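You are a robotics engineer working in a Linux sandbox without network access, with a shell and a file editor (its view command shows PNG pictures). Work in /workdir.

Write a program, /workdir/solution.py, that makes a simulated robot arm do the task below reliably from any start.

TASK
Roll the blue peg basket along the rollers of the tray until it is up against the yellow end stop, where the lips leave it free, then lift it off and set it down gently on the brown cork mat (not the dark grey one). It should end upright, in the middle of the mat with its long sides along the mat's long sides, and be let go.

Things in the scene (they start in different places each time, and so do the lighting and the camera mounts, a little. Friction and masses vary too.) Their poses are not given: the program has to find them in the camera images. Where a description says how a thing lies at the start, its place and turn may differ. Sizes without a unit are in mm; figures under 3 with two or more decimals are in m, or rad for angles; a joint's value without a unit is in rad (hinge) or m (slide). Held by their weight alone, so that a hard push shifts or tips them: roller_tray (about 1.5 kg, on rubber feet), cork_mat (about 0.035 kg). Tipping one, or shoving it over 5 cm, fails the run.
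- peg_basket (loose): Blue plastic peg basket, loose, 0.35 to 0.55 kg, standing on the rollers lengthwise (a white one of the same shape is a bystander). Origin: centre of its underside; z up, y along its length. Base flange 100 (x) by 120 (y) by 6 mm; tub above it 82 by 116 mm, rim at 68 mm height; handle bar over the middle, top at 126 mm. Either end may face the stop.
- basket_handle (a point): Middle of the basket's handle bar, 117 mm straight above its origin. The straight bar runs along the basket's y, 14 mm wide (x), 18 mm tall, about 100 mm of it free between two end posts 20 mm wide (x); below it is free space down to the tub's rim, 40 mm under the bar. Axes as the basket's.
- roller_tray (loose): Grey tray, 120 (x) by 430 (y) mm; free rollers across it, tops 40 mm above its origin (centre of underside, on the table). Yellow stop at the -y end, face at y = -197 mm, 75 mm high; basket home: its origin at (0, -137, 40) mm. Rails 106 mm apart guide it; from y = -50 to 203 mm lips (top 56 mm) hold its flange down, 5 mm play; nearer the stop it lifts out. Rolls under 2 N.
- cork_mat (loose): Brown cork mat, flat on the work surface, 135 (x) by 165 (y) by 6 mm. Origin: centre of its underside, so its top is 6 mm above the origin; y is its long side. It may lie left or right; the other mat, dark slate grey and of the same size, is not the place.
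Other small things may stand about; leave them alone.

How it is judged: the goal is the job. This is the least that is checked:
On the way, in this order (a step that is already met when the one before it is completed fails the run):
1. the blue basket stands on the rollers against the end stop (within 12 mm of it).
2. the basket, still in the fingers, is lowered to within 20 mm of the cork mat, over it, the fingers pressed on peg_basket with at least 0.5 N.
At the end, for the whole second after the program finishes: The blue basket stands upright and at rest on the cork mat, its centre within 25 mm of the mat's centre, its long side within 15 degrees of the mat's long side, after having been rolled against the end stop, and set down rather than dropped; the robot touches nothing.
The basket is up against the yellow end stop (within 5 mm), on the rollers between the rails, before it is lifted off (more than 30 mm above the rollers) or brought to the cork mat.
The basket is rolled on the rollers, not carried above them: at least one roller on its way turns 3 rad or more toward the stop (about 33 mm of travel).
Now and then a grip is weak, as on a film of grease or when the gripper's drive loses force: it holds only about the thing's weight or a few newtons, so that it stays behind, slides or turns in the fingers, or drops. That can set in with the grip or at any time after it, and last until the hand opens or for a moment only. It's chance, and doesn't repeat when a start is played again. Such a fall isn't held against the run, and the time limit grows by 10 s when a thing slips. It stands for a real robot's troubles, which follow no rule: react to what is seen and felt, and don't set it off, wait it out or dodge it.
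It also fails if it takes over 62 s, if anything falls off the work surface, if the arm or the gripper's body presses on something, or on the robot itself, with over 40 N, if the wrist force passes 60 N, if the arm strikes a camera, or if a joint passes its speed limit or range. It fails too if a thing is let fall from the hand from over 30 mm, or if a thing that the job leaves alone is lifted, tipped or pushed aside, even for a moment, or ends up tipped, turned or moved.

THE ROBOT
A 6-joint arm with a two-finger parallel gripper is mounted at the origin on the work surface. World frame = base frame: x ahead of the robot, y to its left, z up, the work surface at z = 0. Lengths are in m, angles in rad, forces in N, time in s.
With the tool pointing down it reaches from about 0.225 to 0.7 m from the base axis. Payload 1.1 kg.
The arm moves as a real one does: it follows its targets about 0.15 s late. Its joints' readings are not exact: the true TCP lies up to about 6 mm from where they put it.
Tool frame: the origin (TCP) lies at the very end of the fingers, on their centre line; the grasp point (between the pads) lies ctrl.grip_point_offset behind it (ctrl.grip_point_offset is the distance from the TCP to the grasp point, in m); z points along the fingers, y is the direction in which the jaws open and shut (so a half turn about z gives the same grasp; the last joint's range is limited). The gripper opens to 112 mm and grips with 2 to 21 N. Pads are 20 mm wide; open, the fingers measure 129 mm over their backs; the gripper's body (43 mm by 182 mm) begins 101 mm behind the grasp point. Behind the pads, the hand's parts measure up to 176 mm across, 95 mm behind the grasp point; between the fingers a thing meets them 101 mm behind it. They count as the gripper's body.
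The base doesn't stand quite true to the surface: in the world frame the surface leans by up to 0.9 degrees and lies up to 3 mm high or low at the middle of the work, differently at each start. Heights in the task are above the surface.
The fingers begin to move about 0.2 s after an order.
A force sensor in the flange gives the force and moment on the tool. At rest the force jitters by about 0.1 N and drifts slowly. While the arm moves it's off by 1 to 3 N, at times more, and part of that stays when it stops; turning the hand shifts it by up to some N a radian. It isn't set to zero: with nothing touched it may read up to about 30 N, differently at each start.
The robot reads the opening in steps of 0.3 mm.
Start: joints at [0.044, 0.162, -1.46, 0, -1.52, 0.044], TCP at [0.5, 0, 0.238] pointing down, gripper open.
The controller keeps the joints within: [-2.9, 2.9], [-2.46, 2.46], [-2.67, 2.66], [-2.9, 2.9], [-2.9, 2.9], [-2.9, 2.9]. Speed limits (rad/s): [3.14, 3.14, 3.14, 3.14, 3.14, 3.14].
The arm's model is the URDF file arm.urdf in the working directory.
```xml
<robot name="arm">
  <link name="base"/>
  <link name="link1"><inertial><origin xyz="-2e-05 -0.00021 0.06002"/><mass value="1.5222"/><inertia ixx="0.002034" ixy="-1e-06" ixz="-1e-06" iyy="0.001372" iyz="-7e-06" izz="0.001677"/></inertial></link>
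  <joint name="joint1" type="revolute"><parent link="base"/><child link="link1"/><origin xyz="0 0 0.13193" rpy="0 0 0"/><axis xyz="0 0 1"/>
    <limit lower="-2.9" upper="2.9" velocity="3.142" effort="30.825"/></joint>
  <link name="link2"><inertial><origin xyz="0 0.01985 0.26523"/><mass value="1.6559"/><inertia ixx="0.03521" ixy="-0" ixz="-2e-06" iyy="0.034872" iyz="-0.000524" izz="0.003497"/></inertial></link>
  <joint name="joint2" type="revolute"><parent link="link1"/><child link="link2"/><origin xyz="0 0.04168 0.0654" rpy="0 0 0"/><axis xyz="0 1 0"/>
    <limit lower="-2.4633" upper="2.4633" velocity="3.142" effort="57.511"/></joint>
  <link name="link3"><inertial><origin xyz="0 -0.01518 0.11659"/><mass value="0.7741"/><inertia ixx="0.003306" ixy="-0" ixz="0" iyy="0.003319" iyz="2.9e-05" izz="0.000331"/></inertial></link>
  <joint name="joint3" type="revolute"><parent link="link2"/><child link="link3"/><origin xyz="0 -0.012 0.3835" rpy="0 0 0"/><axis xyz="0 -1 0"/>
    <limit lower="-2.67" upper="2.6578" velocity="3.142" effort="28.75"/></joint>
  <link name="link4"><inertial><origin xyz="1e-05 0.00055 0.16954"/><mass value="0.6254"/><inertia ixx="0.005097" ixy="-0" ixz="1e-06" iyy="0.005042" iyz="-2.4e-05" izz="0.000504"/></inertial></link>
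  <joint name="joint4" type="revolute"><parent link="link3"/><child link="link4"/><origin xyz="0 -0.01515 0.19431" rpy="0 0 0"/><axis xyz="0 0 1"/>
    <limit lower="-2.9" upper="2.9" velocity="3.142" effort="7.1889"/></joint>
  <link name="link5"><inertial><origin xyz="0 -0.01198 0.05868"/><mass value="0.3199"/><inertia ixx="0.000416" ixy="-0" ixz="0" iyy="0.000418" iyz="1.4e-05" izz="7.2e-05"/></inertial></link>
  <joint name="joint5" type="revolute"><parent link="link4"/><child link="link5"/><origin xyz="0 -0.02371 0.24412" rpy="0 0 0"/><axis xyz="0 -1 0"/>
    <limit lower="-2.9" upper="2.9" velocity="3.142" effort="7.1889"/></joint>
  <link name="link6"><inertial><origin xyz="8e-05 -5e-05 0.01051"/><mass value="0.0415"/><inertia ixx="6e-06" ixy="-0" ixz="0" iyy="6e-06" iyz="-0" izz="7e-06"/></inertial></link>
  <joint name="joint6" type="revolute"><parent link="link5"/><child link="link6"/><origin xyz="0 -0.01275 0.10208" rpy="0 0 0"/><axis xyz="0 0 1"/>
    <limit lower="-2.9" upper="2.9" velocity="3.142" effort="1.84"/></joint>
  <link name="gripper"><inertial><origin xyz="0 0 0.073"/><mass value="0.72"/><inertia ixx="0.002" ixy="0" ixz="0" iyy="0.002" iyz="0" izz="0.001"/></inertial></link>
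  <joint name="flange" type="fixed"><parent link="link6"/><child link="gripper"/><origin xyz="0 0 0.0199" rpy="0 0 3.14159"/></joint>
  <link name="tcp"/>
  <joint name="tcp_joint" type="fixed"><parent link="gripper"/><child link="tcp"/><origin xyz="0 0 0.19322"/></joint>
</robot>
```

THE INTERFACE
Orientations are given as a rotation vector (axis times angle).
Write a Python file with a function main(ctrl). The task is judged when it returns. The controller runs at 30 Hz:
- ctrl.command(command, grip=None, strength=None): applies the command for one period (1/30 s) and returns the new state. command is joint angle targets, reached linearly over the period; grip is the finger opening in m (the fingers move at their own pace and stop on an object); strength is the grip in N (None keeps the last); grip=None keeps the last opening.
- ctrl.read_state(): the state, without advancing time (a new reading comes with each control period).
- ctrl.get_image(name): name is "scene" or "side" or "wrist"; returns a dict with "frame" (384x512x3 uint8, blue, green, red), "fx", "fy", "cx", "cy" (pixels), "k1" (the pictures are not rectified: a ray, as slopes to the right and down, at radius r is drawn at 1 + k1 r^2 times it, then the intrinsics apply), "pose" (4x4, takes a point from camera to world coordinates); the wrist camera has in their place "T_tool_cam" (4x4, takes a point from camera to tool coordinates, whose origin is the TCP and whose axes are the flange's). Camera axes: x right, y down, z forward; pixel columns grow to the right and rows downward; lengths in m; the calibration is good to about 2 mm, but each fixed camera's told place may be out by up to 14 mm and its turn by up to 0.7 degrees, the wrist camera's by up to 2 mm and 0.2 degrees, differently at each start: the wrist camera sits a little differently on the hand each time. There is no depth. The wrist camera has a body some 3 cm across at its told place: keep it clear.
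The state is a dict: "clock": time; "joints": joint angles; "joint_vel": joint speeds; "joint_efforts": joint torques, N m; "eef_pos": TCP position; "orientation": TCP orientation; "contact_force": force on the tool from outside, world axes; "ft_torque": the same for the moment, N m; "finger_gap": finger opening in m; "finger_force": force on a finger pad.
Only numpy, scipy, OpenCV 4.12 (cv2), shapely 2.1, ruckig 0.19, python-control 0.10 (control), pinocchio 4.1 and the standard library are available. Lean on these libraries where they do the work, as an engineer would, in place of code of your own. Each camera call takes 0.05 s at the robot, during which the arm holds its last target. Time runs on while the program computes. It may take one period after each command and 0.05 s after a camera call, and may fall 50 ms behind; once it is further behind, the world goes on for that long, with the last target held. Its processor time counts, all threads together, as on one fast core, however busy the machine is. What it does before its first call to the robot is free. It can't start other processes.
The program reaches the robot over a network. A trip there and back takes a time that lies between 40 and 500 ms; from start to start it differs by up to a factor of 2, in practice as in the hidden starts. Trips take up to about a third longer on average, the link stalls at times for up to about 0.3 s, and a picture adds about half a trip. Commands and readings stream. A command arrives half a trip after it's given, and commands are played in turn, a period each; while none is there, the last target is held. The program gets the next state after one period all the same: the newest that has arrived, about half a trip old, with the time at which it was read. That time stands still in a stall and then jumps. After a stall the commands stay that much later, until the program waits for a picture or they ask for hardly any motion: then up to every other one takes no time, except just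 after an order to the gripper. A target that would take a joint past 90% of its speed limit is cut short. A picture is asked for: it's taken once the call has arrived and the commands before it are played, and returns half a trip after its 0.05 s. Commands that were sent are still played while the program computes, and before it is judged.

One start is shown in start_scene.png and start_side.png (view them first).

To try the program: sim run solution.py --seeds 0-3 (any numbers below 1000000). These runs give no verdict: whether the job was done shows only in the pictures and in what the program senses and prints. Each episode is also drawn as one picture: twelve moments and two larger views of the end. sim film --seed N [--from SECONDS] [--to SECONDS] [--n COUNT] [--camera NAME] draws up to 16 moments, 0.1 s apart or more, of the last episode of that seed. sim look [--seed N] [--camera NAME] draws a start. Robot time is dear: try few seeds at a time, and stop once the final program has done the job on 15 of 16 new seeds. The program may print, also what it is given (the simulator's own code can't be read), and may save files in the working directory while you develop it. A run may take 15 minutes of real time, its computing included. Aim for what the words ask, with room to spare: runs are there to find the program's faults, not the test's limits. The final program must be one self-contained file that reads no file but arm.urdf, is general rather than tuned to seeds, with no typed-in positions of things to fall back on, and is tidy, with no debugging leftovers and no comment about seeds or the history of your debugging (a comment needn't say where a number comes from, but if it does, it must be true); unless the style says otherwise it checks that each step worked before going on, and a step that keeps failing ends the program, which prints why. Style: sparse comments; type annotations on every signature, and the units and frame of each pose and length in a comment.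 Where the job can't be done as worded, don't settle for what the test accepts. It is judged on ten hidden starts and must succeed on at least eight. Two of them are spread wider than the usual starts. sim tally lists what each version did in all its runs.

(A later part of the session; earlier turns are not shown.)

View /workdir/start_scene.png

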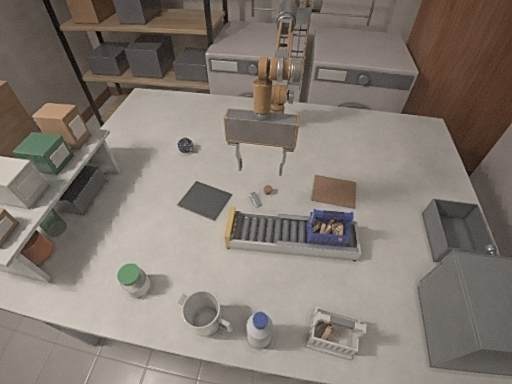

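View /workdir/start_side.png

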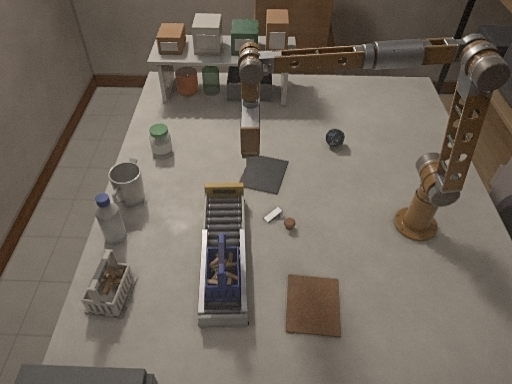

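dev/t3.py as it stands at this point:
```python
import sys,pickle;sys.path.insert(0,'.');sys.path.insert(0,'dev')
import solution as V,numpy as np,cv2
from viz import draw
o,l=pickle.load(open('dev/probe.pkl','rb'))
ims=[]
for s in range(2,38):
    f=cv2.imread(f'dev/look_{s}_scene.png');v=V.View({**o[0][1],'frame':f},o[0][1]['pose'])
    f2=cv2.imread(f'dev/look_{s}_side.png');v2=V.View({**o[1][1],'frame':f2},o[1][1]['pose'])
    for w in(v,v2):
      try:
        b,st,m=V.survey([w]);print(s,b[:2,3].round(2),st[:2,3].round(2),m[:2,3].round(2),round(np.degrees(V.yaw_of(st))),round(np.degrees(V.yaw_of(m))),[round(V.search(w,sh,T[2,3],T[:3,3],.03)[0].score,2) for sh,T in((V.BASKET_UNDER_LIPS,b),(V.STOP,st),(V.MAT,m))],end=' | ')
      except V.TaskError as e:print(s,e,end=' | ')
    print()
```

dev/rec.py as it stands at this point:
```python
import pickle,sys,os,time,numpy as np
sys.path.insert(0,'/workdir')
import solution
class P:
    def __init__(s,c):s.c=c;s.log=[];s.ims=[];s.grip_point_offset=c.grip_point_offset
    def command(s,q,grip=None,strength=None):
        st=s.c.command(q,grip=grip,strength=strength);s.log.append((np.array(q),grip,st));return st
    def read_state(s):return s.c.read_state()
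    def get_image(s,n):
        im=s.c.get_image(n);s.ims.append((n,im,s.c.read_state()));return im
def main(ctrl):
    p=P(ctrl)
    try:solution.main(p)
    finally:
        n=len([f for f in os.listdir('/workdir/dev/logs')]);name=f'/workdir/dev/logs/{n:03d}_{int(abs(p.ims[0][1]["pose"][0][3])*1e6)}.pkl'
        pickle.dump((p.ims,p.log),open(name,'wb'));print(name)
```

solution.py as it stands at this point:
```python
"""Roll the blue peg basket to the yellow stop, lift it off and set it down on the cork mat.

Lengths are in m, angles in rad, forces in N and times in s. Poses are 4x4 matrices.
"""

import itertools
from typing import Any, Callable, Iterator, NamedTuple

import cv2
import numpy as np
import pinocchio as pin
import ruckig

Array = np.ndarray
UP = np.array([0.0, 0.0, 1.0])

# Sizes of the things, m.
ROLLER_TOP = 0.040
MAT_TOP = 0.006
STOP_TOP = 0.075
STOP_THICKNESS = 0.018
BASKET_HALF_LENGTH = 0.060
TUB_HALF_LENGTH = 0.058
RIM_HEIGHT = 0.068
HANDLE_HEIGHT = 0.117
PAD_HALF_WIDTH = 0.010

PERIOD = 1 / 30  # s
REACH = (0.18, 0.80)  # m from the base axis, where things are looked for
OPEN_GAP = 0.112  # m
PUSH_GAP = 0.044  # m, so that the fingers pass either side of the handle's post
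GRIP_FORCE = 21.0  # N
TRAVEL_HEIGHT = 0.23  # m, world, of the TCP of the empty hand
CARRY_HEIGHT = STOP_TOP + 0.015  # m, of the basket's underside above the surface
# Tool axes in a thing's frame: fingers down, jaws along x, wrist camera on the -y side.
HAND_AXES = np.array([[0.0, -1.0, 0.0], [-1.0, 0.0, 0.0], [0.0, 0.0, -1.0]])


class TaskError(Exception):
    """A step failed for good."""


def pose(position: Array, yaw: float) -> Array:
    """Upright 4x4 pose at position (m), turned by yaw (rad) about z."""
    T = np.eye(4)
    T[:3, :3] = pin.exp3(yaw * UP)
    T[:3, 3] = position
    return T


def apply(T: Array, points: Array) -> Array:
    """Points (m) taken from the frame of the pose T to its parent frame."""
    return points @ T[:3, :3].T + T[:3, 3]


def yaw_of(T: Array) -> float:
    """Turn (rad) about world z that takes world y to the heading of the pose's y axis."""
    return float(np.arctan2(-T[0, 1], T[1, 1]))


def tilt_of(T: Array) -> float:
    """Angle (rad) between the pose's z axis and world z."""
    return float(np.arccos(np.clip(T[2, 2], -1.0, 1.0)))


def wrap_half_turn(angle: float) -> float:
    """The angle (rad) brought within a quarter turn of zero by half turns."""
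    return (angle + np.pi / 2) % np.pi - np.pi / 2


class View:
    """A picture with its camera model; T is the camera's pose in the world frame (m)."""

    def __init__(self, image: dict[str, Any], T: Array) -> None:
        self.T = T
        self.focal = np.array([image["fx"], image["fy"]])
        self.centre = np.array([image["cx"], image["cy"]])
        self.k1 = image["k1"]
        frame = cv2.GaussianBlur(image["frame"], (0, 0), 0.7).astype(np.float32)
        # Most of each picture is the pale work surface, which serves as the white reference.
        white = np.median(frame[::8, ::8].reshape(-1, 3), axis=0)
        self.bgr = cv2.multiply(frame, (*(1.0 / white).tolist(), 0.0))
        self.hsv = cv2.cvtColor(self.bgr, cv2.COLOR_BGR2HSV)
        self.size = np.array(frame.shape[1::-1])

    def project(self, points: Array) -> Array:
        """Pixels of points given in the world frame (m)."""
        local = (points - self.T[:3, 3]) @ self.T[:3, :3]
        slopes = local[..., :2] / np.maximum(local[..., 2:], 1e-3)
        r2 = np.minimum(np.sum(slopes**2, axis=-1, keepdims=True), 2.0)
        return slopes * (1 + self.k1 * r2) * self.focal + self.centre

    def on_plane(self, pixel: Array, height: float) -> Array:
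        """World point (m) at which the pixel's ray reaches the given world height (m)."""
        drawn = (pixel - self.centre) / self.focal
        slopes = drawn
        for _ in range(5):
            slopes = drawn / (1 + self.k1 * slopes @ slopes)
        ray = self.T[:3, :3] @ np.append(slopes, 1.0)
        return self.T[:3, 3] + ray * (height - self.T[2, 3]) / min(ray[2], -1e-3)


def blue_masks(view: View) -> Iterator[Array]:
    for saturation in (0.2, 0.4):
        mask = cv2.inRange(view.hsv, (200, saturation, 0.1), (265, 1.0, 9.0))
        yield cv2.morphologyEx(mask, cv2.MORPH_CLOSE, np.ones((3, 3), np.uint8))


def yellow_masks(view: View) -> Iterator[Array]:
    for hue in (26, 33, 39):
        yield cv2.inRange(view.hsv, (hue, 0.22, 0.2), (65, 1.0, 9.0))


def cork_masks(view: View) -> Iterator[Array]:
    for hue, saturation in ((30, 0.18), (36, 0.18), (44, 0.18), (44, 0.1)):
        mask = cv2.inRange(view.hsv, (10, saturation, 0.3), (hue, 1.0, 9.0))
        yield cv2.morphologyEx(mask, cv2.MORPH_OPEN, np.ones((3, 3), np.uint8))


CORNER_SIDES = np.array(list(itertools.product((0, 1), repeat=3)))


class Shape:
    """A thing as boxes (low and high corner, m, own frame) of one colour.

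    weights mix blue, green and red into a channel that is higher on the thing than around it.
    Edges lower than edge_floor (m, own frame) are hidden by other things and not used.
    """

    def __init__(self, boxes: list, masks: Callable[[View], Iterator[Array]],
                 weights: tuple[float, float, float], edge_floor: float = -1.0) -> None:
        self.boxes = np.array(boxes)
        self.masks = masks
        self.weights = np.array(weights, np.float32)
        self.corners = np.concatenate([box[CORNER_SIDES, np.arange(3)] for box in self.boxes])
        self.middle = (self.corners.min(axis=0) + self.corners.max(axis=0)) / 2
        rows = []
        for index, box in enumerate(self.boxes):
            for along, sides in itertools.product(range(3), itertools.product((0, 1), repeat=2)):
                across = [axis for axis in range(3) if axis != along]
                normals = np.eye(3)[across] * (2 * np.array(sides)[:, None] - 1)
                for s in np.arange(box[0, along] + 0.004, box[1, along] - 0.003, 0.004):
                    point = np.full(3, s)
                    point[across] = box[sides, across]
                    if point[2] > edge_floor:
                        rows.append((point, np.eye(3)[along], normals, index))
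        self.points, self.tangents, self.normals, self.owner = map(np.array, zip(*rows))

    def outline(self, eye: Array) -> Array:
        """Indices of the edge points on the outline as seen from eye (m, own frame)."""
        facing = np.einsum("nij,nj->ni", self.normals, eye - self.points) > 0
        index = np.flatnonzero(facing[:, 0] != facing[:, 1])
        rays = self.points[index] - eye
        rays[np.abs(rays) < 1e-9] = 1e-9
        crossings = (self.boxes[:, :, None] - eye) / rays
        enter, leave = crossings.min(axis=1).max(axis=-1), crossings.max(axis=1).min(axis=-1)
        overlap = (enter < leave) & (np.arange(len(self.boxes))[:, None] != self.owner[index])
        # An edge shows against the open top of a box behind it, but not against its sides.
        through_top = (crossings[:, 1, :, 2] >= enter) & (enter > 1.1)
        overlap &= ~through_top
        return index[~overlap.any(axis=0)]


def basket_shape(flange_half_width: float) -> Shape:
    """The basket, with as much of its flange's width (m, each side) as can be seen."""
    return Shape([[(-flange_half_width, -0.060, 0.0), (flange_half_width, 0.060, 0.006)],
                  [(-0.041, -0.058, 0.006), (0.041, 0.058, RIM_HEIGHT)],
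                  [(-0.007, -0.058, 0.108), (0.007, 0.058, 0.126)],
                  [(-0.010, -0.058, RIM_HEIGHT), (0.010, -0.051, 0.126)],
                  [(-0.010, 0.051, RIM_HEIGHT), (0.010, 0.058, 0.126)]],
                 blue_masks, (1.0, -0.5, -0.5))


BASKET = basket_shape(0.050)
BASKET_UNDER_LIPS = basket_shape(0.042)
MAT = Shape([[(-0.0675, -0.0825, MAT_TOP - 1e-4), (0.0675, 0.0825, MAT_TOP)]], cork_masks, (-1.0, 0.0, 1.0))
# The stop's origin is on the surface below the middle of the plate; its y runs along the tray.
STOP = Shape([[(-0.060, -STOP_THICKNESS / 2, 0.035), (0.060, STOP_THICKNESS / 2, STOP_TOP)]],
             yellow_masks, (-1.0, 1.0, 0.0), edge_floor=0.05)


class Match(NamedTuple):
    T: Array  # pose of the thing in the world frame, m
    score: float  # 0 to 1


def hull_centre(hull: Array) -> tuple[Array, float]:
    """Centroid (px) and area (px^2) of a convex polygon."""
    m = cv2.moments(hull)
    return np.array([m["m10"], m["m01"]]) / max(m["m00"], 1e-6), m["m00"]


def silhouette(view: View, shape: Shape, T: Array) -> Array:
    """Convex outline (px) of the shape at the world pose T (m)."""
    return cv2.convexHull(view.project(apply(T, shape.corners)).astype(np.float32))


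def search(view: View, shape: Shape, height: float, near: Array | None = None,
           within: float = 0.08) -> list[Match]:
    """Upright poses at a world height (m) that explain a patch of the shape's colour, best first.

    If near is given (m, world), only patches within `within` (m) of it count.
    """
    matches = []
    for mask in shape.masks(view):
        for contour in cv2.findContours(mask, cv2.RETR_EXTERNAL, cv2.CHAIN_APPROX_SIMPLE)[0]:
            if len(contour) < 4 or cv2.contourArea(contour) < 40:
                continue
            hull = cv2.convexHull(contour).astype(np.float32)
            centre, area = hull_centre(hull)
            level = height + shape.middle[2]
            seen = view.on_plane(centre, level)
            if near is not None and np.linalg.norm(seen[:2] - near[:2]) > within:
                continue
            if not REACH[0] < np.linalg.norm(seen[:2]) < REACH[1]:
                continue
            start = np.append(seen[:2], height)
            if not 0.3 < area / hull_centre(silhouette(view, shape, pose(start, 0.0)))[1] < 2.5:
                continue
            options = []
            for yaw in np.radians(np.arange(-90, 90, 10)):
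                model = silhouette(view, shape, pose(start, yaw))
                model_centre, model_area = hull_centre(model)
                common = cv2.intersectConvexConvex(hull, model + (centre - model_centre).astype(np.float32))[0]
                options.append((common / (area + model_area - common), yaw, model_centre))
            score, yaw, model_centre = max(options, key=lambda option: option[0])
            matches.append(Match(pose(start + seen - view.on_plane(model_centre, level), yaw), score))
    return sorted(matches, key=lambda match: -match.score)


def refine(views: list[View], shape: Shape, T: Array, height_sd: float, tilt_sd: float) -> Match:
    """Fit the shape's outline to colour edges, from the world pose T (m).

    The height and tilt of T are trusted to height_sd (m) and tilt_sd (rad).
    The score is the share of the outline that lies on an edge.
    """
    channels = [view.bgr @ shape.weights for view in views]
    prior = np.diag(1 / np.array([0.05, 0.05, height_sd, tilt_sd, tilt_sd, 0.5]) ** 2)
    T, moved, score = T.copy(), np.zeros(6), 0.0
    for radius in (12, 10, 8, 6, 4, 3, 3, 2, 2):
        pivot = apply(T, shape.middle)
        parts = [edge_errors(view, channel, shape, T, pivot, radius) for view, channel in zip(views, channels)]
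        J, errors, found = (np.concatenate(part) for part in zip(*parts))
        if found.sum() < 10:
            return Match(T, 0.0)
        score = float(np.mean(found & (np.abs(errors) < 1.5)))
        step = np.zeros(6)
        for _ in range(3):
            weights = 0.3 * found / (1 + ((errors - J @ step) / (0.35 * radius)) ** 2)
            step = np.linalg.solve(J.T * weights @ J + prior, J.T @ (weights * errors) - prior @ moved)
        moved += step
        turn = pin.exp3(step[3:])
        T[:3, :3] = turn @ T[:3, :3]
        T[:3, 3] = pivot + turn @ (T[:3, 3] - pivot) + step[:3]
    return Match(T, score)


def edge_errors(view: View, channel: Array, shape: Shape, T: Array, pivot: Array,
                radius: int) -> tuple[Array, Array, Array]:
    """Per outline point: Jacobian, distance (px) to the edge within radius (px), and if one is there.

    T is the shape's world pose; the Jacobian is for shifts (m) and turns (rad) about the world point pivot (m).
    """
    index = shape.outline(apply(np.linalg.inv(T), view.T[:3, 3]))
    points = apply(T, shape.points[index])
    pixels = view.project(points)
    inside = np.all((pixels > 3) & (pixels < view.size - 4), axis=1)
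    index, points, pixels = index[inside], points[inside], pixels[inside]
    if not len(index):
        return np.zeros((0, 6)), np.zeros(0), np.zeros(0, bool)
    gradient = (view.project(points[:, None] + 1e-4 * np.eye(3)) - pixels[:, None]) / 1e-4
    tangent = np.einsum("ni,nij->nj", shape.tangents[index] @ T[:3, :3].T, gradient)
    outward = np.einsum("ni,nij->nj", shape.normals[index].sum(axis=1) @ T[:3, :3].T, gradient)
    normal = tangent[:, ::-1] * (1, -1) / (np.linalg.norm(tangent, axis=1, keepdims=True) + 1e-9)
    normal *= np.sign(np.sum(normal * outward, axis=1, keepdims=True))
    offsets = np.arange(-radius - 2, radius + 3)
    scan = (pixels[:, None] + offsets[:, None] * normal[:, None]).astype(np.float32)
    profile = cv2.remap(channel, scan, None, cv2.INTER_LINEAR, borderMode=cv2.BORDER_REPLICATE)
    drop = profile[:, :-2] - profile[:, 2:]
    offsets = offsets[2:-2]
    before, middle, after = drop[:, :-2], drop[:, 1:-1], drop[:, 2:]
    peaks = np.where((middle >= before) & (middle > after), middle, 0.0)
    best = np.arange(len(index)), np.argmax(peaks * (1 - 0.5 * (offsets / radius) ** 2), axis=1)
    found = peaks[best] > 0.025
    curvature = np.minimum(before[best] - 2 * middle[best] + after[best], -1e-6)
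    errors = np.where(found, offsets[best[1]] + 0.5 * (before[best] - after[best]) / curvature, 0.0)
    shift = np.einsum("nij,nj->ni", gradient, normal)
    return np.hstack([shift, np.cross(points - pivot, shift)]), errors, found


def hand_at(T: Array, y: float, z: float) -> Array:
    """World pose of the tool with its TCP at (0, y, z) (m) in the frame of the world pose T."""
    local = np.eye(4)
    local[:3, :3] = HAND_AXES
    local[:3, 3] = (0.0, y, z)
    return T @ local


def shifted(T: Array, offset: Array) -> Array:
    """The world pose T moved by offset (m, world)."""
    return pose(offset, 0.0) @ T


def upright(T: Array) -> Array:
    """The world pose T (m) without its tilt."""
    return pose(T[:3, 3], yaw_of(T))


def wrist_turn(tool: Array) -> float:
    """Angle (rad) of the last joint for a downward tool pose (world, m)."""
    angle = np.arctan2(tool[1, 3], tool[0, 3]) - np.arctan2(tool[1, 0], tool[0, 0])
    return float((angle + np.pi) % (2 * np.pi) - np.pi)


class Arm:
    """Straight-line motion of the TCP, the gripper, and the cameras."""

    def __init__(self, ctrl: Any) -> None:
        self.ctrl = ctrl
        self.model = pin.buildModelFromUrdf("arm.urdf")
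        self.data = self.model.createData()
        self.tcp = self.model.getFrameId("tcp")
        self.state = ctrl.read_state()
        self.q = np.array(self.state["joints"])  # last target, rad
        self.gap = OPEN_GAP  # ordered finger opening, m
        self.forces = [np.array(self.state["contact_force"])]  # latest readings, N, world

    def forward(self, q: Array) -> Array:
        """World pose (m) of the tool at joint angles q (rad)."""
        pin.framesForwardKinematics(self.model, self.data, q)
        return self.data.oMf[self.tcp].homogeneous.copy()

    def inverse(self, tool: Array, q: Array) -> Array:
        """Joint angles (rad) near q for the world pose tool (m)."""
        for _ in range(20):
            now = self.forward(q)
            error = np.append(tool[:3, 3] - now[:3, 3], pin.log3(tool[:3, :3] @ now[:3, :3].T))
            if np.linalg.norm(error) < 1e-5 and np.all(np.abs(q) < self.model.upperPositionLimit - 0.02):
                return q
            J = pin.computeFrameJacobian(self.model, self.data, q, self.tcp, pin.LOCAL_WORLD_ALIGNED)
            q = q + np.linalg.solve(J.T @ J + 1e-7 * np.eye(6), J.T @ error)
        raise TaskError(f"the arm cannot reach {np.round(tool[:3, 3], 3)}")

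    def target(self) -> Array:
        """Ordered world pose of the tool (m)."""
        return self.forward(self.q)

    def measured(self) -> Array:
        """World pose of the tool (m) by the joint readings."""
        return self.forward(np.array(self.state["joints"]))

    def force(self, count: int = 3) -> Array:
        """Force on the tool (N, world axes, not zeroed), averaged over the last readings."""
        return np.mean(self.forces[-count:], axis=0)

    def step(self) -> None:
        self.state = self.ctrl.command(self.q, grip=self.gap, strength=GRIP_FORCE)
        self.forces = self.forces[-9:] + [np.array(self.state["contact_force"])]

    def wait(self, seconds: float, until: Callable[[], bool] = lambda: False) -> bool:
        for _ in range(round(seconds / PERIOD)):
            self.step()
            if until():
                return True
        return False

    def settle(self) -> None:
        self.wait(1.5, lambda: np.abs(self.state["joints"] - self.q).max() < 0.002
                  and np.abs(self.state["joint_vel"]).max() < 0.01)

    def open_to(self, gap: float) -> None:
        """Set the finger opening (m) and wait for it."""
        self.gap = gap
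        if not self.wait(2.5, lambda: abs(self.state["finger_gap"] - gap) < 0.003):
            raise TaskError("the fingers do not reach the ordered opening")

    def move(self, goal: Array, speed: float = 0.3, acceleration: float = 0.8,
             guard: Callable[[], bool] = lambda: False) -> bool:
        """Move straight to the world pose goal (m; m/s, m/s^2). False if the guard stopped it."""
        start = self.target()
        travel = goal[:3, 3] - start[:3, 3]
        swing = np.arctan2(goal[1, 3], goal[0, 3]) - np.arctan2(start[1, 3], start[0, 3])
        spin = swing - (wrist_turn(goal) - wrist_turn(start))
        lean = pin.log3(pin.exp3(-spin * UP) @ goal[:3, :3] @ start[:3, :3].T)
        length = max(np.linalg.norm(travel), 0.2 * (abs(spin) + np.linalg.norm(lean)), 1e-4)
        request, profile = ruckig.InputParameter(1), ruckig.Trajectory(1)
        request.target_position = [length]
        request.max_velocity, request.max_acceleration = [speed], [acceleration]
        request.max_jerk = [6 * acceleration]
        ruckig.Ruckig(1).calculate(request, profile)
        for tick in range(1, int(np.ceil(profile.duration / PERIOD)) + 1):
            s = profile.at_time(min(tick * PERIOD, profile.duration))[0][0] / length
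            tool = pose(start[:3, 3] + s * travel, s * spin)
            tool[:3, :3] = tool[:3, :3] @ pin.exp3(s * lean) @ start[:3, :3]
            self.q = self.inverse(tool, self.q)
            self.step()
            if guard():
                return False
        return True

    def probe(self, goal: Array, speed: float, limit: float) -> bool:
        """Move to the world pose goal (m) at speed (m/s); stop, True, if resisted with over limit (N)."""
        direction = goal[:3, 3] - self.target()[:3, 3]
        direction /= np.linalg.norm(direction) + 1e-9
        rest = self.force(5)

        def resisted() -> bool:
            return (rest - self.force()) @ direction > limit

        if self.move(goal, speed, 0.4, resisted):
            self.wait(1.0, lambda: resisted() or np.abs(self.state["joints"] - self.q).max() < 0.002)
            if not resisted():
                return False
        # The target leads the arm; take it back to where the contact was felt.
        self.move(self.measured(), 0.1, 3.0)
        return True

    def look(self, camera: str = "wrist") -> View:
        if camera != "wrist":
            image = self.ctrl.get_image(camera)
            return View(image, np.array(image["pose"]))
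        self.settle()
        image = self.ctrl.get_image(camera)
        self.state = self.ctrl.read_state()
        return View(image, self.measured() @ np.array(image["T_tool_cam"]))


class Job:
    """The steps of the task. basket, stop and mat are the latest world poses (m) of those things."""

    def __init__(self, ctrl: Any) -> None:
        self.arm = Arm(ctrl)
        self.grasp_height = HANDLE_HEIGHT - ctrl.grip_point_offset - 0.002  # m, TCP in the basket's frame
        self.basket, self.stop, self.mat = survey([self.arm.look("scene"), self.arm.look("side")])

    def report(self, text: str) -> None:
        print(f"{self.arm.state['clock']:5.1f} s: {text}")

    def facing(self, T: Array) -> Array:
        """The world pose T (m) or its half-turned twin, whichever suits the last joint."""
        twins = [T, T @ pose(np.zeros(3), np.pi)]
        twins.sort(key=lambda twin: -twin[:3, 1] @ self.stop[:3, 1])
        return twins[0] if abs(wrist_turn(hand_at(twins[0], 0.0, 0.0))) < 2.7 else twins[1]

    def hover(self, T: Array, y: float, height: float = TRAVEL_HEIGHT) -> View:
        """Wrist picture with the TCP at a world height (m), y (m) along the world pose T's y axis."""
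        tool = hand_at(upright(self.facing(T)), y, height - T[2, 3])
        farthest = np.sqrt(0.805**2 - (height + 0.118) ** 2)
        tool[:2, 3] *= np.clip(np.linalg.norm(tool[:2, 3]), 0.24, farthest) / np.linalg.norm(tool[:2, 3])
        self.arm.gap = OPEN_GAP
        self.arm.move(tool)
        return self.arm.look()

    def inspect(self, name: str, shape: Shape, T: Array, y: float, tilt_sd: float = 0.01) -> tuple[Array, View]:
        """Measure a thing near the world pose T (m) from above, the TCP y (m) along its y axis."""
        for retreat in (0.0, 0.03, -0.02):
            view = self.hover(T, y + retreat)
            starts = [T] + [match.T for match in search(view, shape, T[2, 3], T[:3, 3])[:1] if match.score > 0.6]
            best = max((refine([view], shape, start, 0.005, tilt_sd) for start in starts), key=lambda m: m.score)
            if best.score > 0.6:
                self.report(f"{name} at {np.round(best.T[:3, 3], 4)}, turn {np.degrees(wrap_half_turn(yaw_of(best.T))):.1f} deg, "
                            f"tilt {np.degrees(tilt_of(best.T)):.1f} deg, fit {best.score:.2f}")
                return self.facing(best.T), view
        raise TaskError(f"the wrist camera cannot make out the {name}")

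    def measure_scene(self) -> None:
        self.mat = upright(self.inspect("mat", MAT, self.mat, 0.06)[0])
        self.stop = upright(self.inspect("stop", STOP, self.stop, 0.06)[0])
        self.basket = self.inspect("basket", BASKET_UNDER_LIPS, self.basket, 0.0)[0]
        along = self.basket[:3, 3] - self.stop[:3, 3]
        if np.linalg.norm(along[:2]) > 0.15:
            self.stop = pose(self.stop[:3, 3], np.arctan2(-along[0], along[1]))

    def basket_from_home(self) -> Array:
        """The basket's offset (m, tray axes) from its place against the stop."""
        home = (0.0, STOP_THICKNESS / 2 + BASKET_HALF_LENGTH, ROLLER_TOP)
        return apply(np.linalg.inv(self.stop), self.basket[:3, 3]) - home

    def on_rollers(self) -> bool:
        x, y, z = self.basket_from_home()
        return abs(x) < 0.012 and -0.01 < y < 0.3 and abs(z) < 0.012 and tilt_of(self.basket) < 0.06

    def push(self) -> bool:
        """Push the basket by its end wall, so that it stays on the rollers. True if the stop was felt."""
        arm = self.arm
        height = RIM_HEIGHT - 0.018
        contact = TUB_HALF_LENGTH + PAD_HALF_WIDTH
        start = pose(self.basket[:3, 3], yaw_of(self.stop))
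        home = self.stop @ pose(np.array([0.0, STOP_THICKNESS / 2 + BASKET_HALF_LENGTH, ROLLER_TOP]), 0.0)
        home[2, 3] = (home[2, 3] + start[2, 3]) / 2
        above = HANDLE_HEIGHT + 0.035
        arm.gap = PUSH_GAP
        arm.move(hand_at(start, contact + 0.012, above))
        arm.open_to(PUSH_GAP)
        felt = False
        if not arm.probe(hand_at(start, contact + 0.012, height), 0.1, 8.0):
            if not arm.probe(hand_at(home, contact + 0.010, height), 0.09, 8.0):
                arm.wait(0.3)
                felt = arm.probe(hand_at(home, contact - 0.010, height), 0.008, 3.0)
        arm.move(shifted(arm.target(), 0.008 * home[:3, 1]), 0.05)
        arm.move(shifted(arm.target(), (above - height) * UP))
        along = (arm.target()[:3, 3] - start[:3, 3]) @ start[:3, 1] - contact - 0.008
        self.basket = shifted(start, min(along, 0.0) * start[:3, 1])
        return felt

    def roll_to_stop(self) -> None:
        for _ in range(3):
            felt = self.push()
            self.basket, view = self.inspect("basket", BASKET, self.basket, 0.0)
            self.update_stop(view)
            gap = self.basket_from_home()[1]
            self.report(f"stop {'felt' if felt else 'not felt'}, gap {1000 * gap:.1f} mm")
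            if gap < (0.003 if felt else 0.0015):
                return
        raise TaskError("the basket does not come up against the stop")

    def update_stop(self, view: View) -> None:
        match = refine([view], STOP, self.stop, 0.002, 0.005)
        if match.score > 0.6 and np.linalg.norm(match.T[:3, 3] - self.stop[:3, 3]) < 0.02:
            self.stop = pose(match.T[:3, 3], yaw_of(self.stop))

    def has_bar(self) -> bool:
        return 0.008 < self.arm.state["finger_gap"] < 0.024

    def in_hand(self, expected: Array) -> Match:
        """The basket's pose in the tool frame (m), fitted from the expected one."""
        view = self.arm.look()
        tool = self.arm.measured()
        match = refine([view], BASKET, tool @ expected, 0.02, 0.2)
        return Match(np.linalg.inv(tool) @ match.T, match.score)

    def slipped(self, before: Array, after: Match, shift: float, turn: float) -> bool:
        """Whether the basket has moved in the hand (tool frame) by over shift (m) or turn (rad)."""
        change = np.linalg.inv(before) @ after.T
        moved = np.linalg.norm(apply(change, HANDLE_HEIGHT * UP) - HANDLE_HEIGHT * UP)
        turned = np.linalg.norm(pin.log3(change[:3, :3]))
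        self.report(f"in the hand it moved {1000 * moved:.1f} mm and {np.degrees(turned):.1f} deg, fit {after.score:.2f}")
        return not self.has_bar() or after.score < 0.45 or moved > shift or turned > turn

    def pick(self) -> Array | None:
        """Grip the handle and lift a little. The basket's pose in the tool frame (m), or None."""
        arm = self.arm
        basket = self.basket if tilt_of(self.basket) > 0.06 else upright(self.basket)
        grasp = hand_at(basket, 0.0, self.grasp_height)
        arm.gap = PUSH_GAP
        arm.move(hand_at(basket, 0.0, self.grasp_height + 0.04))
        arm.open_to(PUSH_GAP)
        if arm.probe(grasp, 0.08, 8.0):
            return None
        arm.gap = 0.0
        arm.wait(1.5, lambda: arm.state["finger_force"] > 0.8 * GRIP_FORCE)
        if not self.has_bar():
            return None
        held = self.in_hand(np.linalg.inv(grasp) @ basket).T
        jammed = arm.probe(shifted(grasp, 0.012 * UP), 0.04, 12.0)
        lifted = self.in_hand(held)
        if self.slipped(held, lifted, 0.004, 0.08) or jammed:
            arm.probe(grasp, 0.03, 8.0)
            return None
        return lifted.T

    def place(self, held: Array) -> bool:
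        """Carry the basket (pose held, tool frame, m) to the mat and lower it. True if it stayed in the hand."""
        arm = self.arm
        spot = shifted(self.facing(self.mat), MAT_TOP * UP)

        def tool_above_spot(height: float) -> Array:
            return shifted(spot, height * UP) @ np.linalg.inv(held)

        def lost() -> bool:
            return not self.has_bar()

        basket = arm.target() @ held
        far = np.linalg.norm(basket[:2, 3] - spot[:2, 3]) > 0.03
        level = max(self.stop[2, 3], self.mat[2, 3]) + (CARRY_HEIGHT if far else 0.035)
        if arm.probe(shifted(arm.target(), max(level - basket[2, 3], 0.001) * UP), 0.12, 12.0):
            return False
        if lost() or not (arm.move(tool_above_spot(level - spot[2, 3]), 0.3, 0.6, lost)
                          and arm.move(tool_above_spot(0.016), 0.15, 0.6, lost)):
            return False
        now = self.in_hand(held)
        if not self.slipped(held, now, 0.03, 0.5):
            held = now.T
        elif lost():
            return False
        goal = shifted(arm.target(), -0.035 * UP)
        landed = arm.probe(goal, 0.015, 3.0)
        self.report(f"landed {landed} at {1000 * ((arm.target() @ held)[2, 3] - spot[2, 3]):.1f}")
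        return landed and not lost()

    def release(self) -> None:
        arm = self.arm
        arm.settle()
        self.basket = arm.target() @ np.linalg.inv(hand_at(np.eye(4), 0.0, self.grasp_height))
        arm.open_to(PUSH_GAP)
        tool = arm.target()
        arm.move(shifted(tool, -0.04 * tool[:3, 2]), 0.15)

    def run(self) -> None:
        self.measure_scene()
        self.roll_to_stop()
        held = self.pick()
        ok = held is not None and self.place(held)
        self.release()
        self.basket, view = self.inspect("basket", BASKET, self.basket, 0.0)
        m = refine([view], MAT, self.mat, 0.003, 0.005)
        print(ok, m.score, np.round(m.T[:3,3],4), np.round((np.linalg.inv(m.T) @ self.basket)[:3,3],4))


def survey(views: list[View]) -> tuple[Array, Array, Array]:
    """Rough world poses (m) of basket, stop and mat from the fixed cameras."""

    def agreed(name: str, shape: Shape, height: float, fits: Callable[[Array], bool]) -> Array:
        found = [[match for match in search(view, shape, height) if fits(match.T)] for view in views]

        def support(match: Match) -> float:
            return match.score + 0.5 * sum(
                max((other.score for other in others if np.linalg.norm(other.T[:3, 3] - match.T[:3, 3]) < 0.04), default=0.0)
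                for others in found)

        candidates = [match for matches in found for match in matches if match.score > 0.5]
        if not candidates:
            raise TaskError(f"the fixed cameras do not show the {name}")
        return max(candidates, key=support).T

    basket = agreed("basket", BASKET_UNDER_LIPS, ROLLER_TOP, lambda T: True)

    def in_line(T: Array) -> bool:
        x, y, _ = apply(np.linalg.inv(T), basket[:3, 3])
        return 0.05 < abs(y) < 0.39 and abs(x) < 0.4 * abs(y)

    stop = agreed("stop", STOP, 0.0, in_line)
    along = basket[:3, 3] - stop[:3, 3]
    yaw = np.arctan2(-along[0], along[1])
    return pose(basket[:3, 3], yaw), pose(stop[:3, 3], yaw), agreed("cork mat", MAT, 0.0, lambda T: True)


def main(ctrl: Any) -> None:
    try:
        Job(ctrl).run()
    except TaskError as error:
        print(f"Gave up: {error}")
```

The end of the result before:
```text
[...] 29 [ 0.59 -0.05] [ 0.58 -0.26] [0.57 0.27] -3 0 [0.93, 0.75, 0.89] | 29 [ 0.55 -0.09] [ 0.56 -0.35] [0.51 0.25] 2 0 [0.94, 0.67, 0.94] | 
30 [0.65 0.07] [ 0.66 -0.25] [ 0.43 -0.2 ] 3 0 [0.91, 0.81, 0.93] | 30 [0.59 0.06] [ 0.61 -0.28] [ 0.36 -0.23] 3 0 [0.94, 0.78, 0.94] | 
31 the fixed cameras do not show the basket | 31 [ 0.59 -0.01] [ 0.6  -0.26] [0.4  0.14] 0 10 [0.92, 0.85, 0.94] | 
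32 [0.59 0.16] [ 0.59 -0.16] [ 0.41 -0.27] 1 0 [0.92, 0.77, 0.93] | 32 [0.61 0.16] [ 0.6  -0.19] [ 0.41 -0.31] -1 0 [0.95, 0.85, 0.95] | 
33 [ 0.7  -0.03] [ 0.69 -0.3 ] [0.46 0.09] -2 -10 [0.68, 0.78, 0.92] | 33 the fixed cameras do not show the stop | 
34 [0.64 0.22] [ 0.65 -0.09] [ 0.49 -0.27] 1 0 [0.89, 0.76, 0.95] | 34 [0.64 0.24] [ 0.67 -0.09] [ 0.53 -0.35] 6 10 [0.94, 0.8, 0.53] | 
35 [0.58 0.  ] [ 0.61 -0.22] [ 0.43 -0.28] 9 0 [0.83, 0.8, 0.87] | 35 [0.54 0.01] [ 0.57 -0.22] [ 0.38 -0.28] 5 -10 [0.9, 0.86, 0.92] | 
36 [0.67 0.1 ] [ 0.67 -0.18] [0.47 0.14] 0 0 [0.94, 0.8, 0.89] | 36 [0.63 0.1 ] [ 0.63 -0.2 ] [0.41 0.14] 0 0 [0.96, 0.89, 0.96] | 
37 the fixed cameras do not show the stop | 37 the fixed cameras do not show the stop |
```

```bash
cd /workdir; cat > dev/t4.py <<'E'
import sys,pickle;sys.path.insert(0,'.');sys.path.insert(0,'dev')
import solution as V,numpy as np,cv2
o,l=pickle.load(open('dev/probe.pkl','rb'))
rows=[]
for s,c in((8,0),(11,0),(31,0),(37,0),(2,1),(19,1),(33,1),(37,1)):
    f=cv2.imread(f'dev/look_{s}_{o[c][0]}.png');v=V.View({**o[c][1],'frame':f},o[c][1]['pose'])
    print(s,c,[(m.T[:2,3].round(2),round(V.yaw_of(m.T),2),round(m.score,2)) for m in V.search(v,V.STOP,0)[:4]],[round(m.score,2) for m in V.search(v,V.BASKET,.04)])
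    y=list(V.yellow_masks(v));b=list(V.blue_masks(v))
    cr=lambda a:cv2.resize(a[130:310,110:370],None,fx=2,fy=2,interpolation=0)
    rows.append(np.hstack([cr(f),cr(np.dstack([b[0]//2+b[1]//2,y[1],y[0]]))]))
cv2.imwrite('dev/a.png',np.hstack([np.vstack(rows[:4]),np.vstack(rows[4:])]))
E
python3 dev/t4.py
```

View /workdir/dev/a.png

```text
8 0 [(array([-0.43,  0.  ]), 0.17, 0.75), (array([ 0.7, -0.2]), 0.17, 0.37), (array([ 0.7, -0.2]), 0.17, 0.37), (array([ 0.7, -0.2]), 0.17, 0.37)] [0.85]
11 0 [(array([-0.41, -0.04]), 0.17, 0.63), (array([ 0.57, -0.1 ]), -0.17, 0.42)] [0.86]
31 0 [(array([-0.41, -0.01]), -0.0, 0.7), (array([ 0.64, -0.23]), 0.17, 0.59), (array([ 0.64, -0.23]), 0.17, 0.59), (array([ 0.64, -0.23]), 0.17, 0.59)] []
37 0 [(array([-0.39, -0.06]), 0.17, 0.69)] [0.87]
2 1 [(array([-0.46, -0.57]), -1.57, 0.6), (array([ 0.54, -0.34]), -0.7, 0.59), (array([-0.3 , -0.55]), -1.57, 0.48), (array([ 0.51, -0.35]), -0.17, 0.44)] [0.92, 0.82]
19 1 [(array([-0.06, -0.21]), 1.4, 0.54), (array([-0.12, -0.23]), 1.4, 0.54), (array([ 0.54, -0.35]), 0.52, 0.46), (array([ 0.54, -0.35]), 0.52, 0.46)] [0.87, 0.5]
33 1 [(array([ 0.52, -0.43]), -1.05, 0.5), (array([-0.45, -0.55]), -1.57, 0.5), (array([ 0.52, -0.43]), -1.05, 0.49), (array([-0.26, -0.23]), 1.4, 0.41)] [0.88, 0.47]
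37 1 [(array([ 0.53, -0.39]), 1.22, 0.48), (array([ 0.53, -0.39]), 1.22, 0.48), (array([ 0.42, -0.22]), -0.17, 0.4)] [0.9, 0.82]
```

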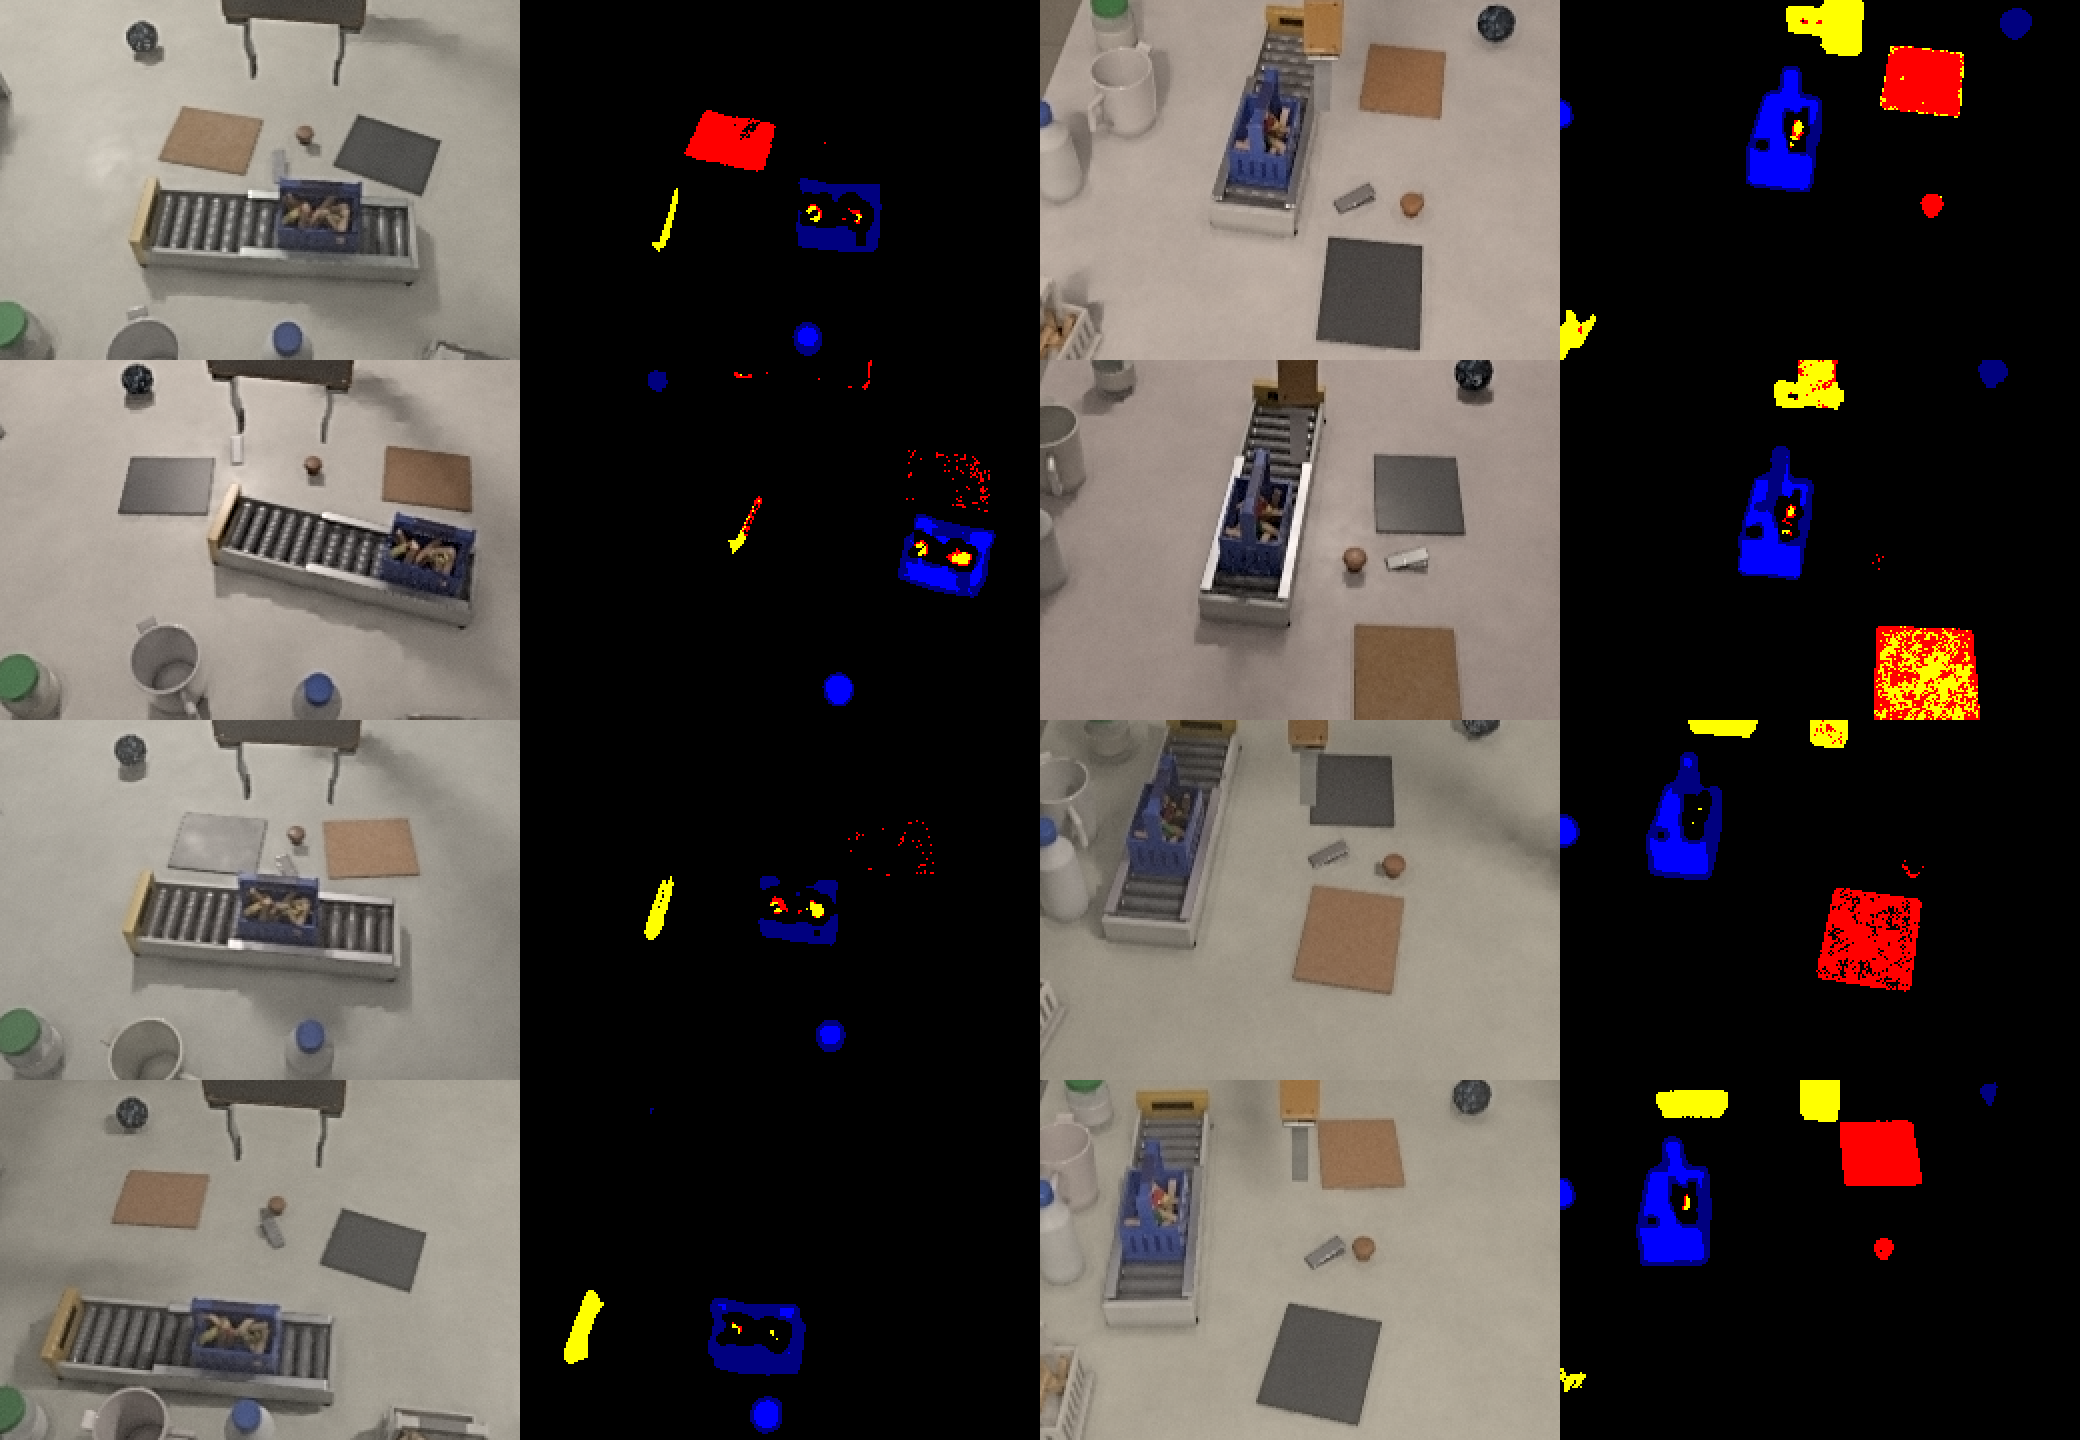

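```bash
cd /workdir; python3 - <<'E'
s=open('solution.py').read()
s=s.replace("REACH = (0.18, 0.80)","REACH = (0.18, 0.90)")
s=s.replace("for saturation in (0.2, 0.4):","for saturation in (0.12, 0.2, 0.4):")
s=s.replace("""    for hue in (26, 33, 39):
        yield cv2.inRange(view.hsv, (hue, 0.22, 0.2), (65, 1.0, 9.0))""","""    for hue, saturation in itertools.product((26, 33, 39), (0.12, 0.22)):
        yield cv2.inRange(view.hsv, (hue, saturation, 0.2), (65, 1.0, 9.0))""")
open('solution.py','w').write(s)
E
python3 dev/t3.py | grep -n "fixed\|^37\|^8 \|^11\|^31\|^18\|^33"; sim run dev/rec.py --seeds 3
```

```text
1:2 [ 0.58 -0.02] [ 0.55 -0.31] [ 0.38 -0.23] -6 -10 [0.91, 0.78, 0.93] | 2 the fixed cameras do not show the stop | 
7:8 [0.66 0.06] [ 0.69 -0.2 ] [ 0.49 -0.15] 7 0 [0.91, 0.8, 0.88] | 8 [0.61 0.05] [ 0.64 -0.24] [ 0.43 -0.18] 6 0 [0.92, 0.87, 0.89] | 
10:11 [0.6  0.22] [ 0.58 -0.1 ] [0.39 0.24] -4 0 [0.92, 0.73, 0.96] | 11 [0.57 0.21] [ 0.55 -0.15] [0.35 0.21] -3 0 [0.94, 0.87, 0.95] | 
17:18 [0.58 0.  ] [ 0.54 -0.3 ] [0.58 0.26] -7 0 [0.68, 0.8, 0.93] | 18 [ 0.53 -0.03] [ 0.5  -0.36] [0.53 0.24] -5 0 [0.89, 0.52, 0.94] | 
18:19 [0.58 0.03] [ 0.56 -0.27] [0.39 0.21] -5 0 [0.91, 0.78, 0.91] | 19 the fixed cameras do not show the stop | 
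30:31 [ 0.62 -0.  ] [ 0.64 -0.23] [0.43 0.13] 4 10 [0.92, 0.84, 0.96] | 31 [ 0.59 -0.01] [ 0.6  -0.26] [0.4  0.14] 0 10 [0.92, 0.85, 0.94] | 
32:33 [ 0.71 -0.04] [ 0.69 -0.3 ] [0.46 0.09] -4 -10 [0.92, 0.79, 0.92] | 33 [ 0.72 -0.1 ] [ 0.71 -0.41] [0.44 0.04] -2 -10 [0.9, 0.9, 0.92] | 
36:37 [ 0.74 -0.04] [ 0.75 -0.31] [ 0.46 -0.25] 3 0 [0.94, 0.81, 0.87] | 37 [ 0.73 -0.04] [ 0.75 -0.34] [ 0.42 -0.28] 5 0 [0.89, 0.9, 0.92] | 
seed 3: ran (30.45 s, 0.12 s of it while the program computed)
  peaks (forces smoothed over 0.04 s; joint_speed as a share of its limit): {'wrist_N': 8.76, 'joint_speed': 0.42}
  printed:
      2.5 s: mat at [ 0.4668 -0.1533 -0.0065], turn -0.3 deg, tilt 0.1 deg, fit 1.00
      4.2 s: stop at [ 0.6343 -0.1655 -0.0016], turn 0.8 deg, tilt 0.1 deg, fit 0.94
      5.9 s: basket at [0.6303 0.1072 0.0388], turn -0.0 deg, tilt 0.3 deg, fit 0.84
     16.9 s: basket at [ 0.633  -0.0947  0.0353], turn -0.1 deg, tilt 0.7 deg, fit 0.71
     16.9 s: stop felt, gap 2.1 mm
     21.1 s: in the hand it moved 1.1 mm and 1.2 deg, fit 0.59
     24.7 s: in the hand it moved 5.3 mm and 1.6 deg, fit 0.60
     26.4 s: landed True at 3.4
     29.1 s: basket at [ 0.4672 -0.155   0.0022], turn -0.3 deg, tilt 0.5 deg, fit 0.74
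    True 0.8194444444444444 [ 0.4672 -0.1535 -0.007 ] [ 0.     -0.0015  0.0092]
    /workdir/dev/logs/000_1055820.pkl
seed 3 drawn, picture: /workdir/pics/film_2_3.png
1 run
```

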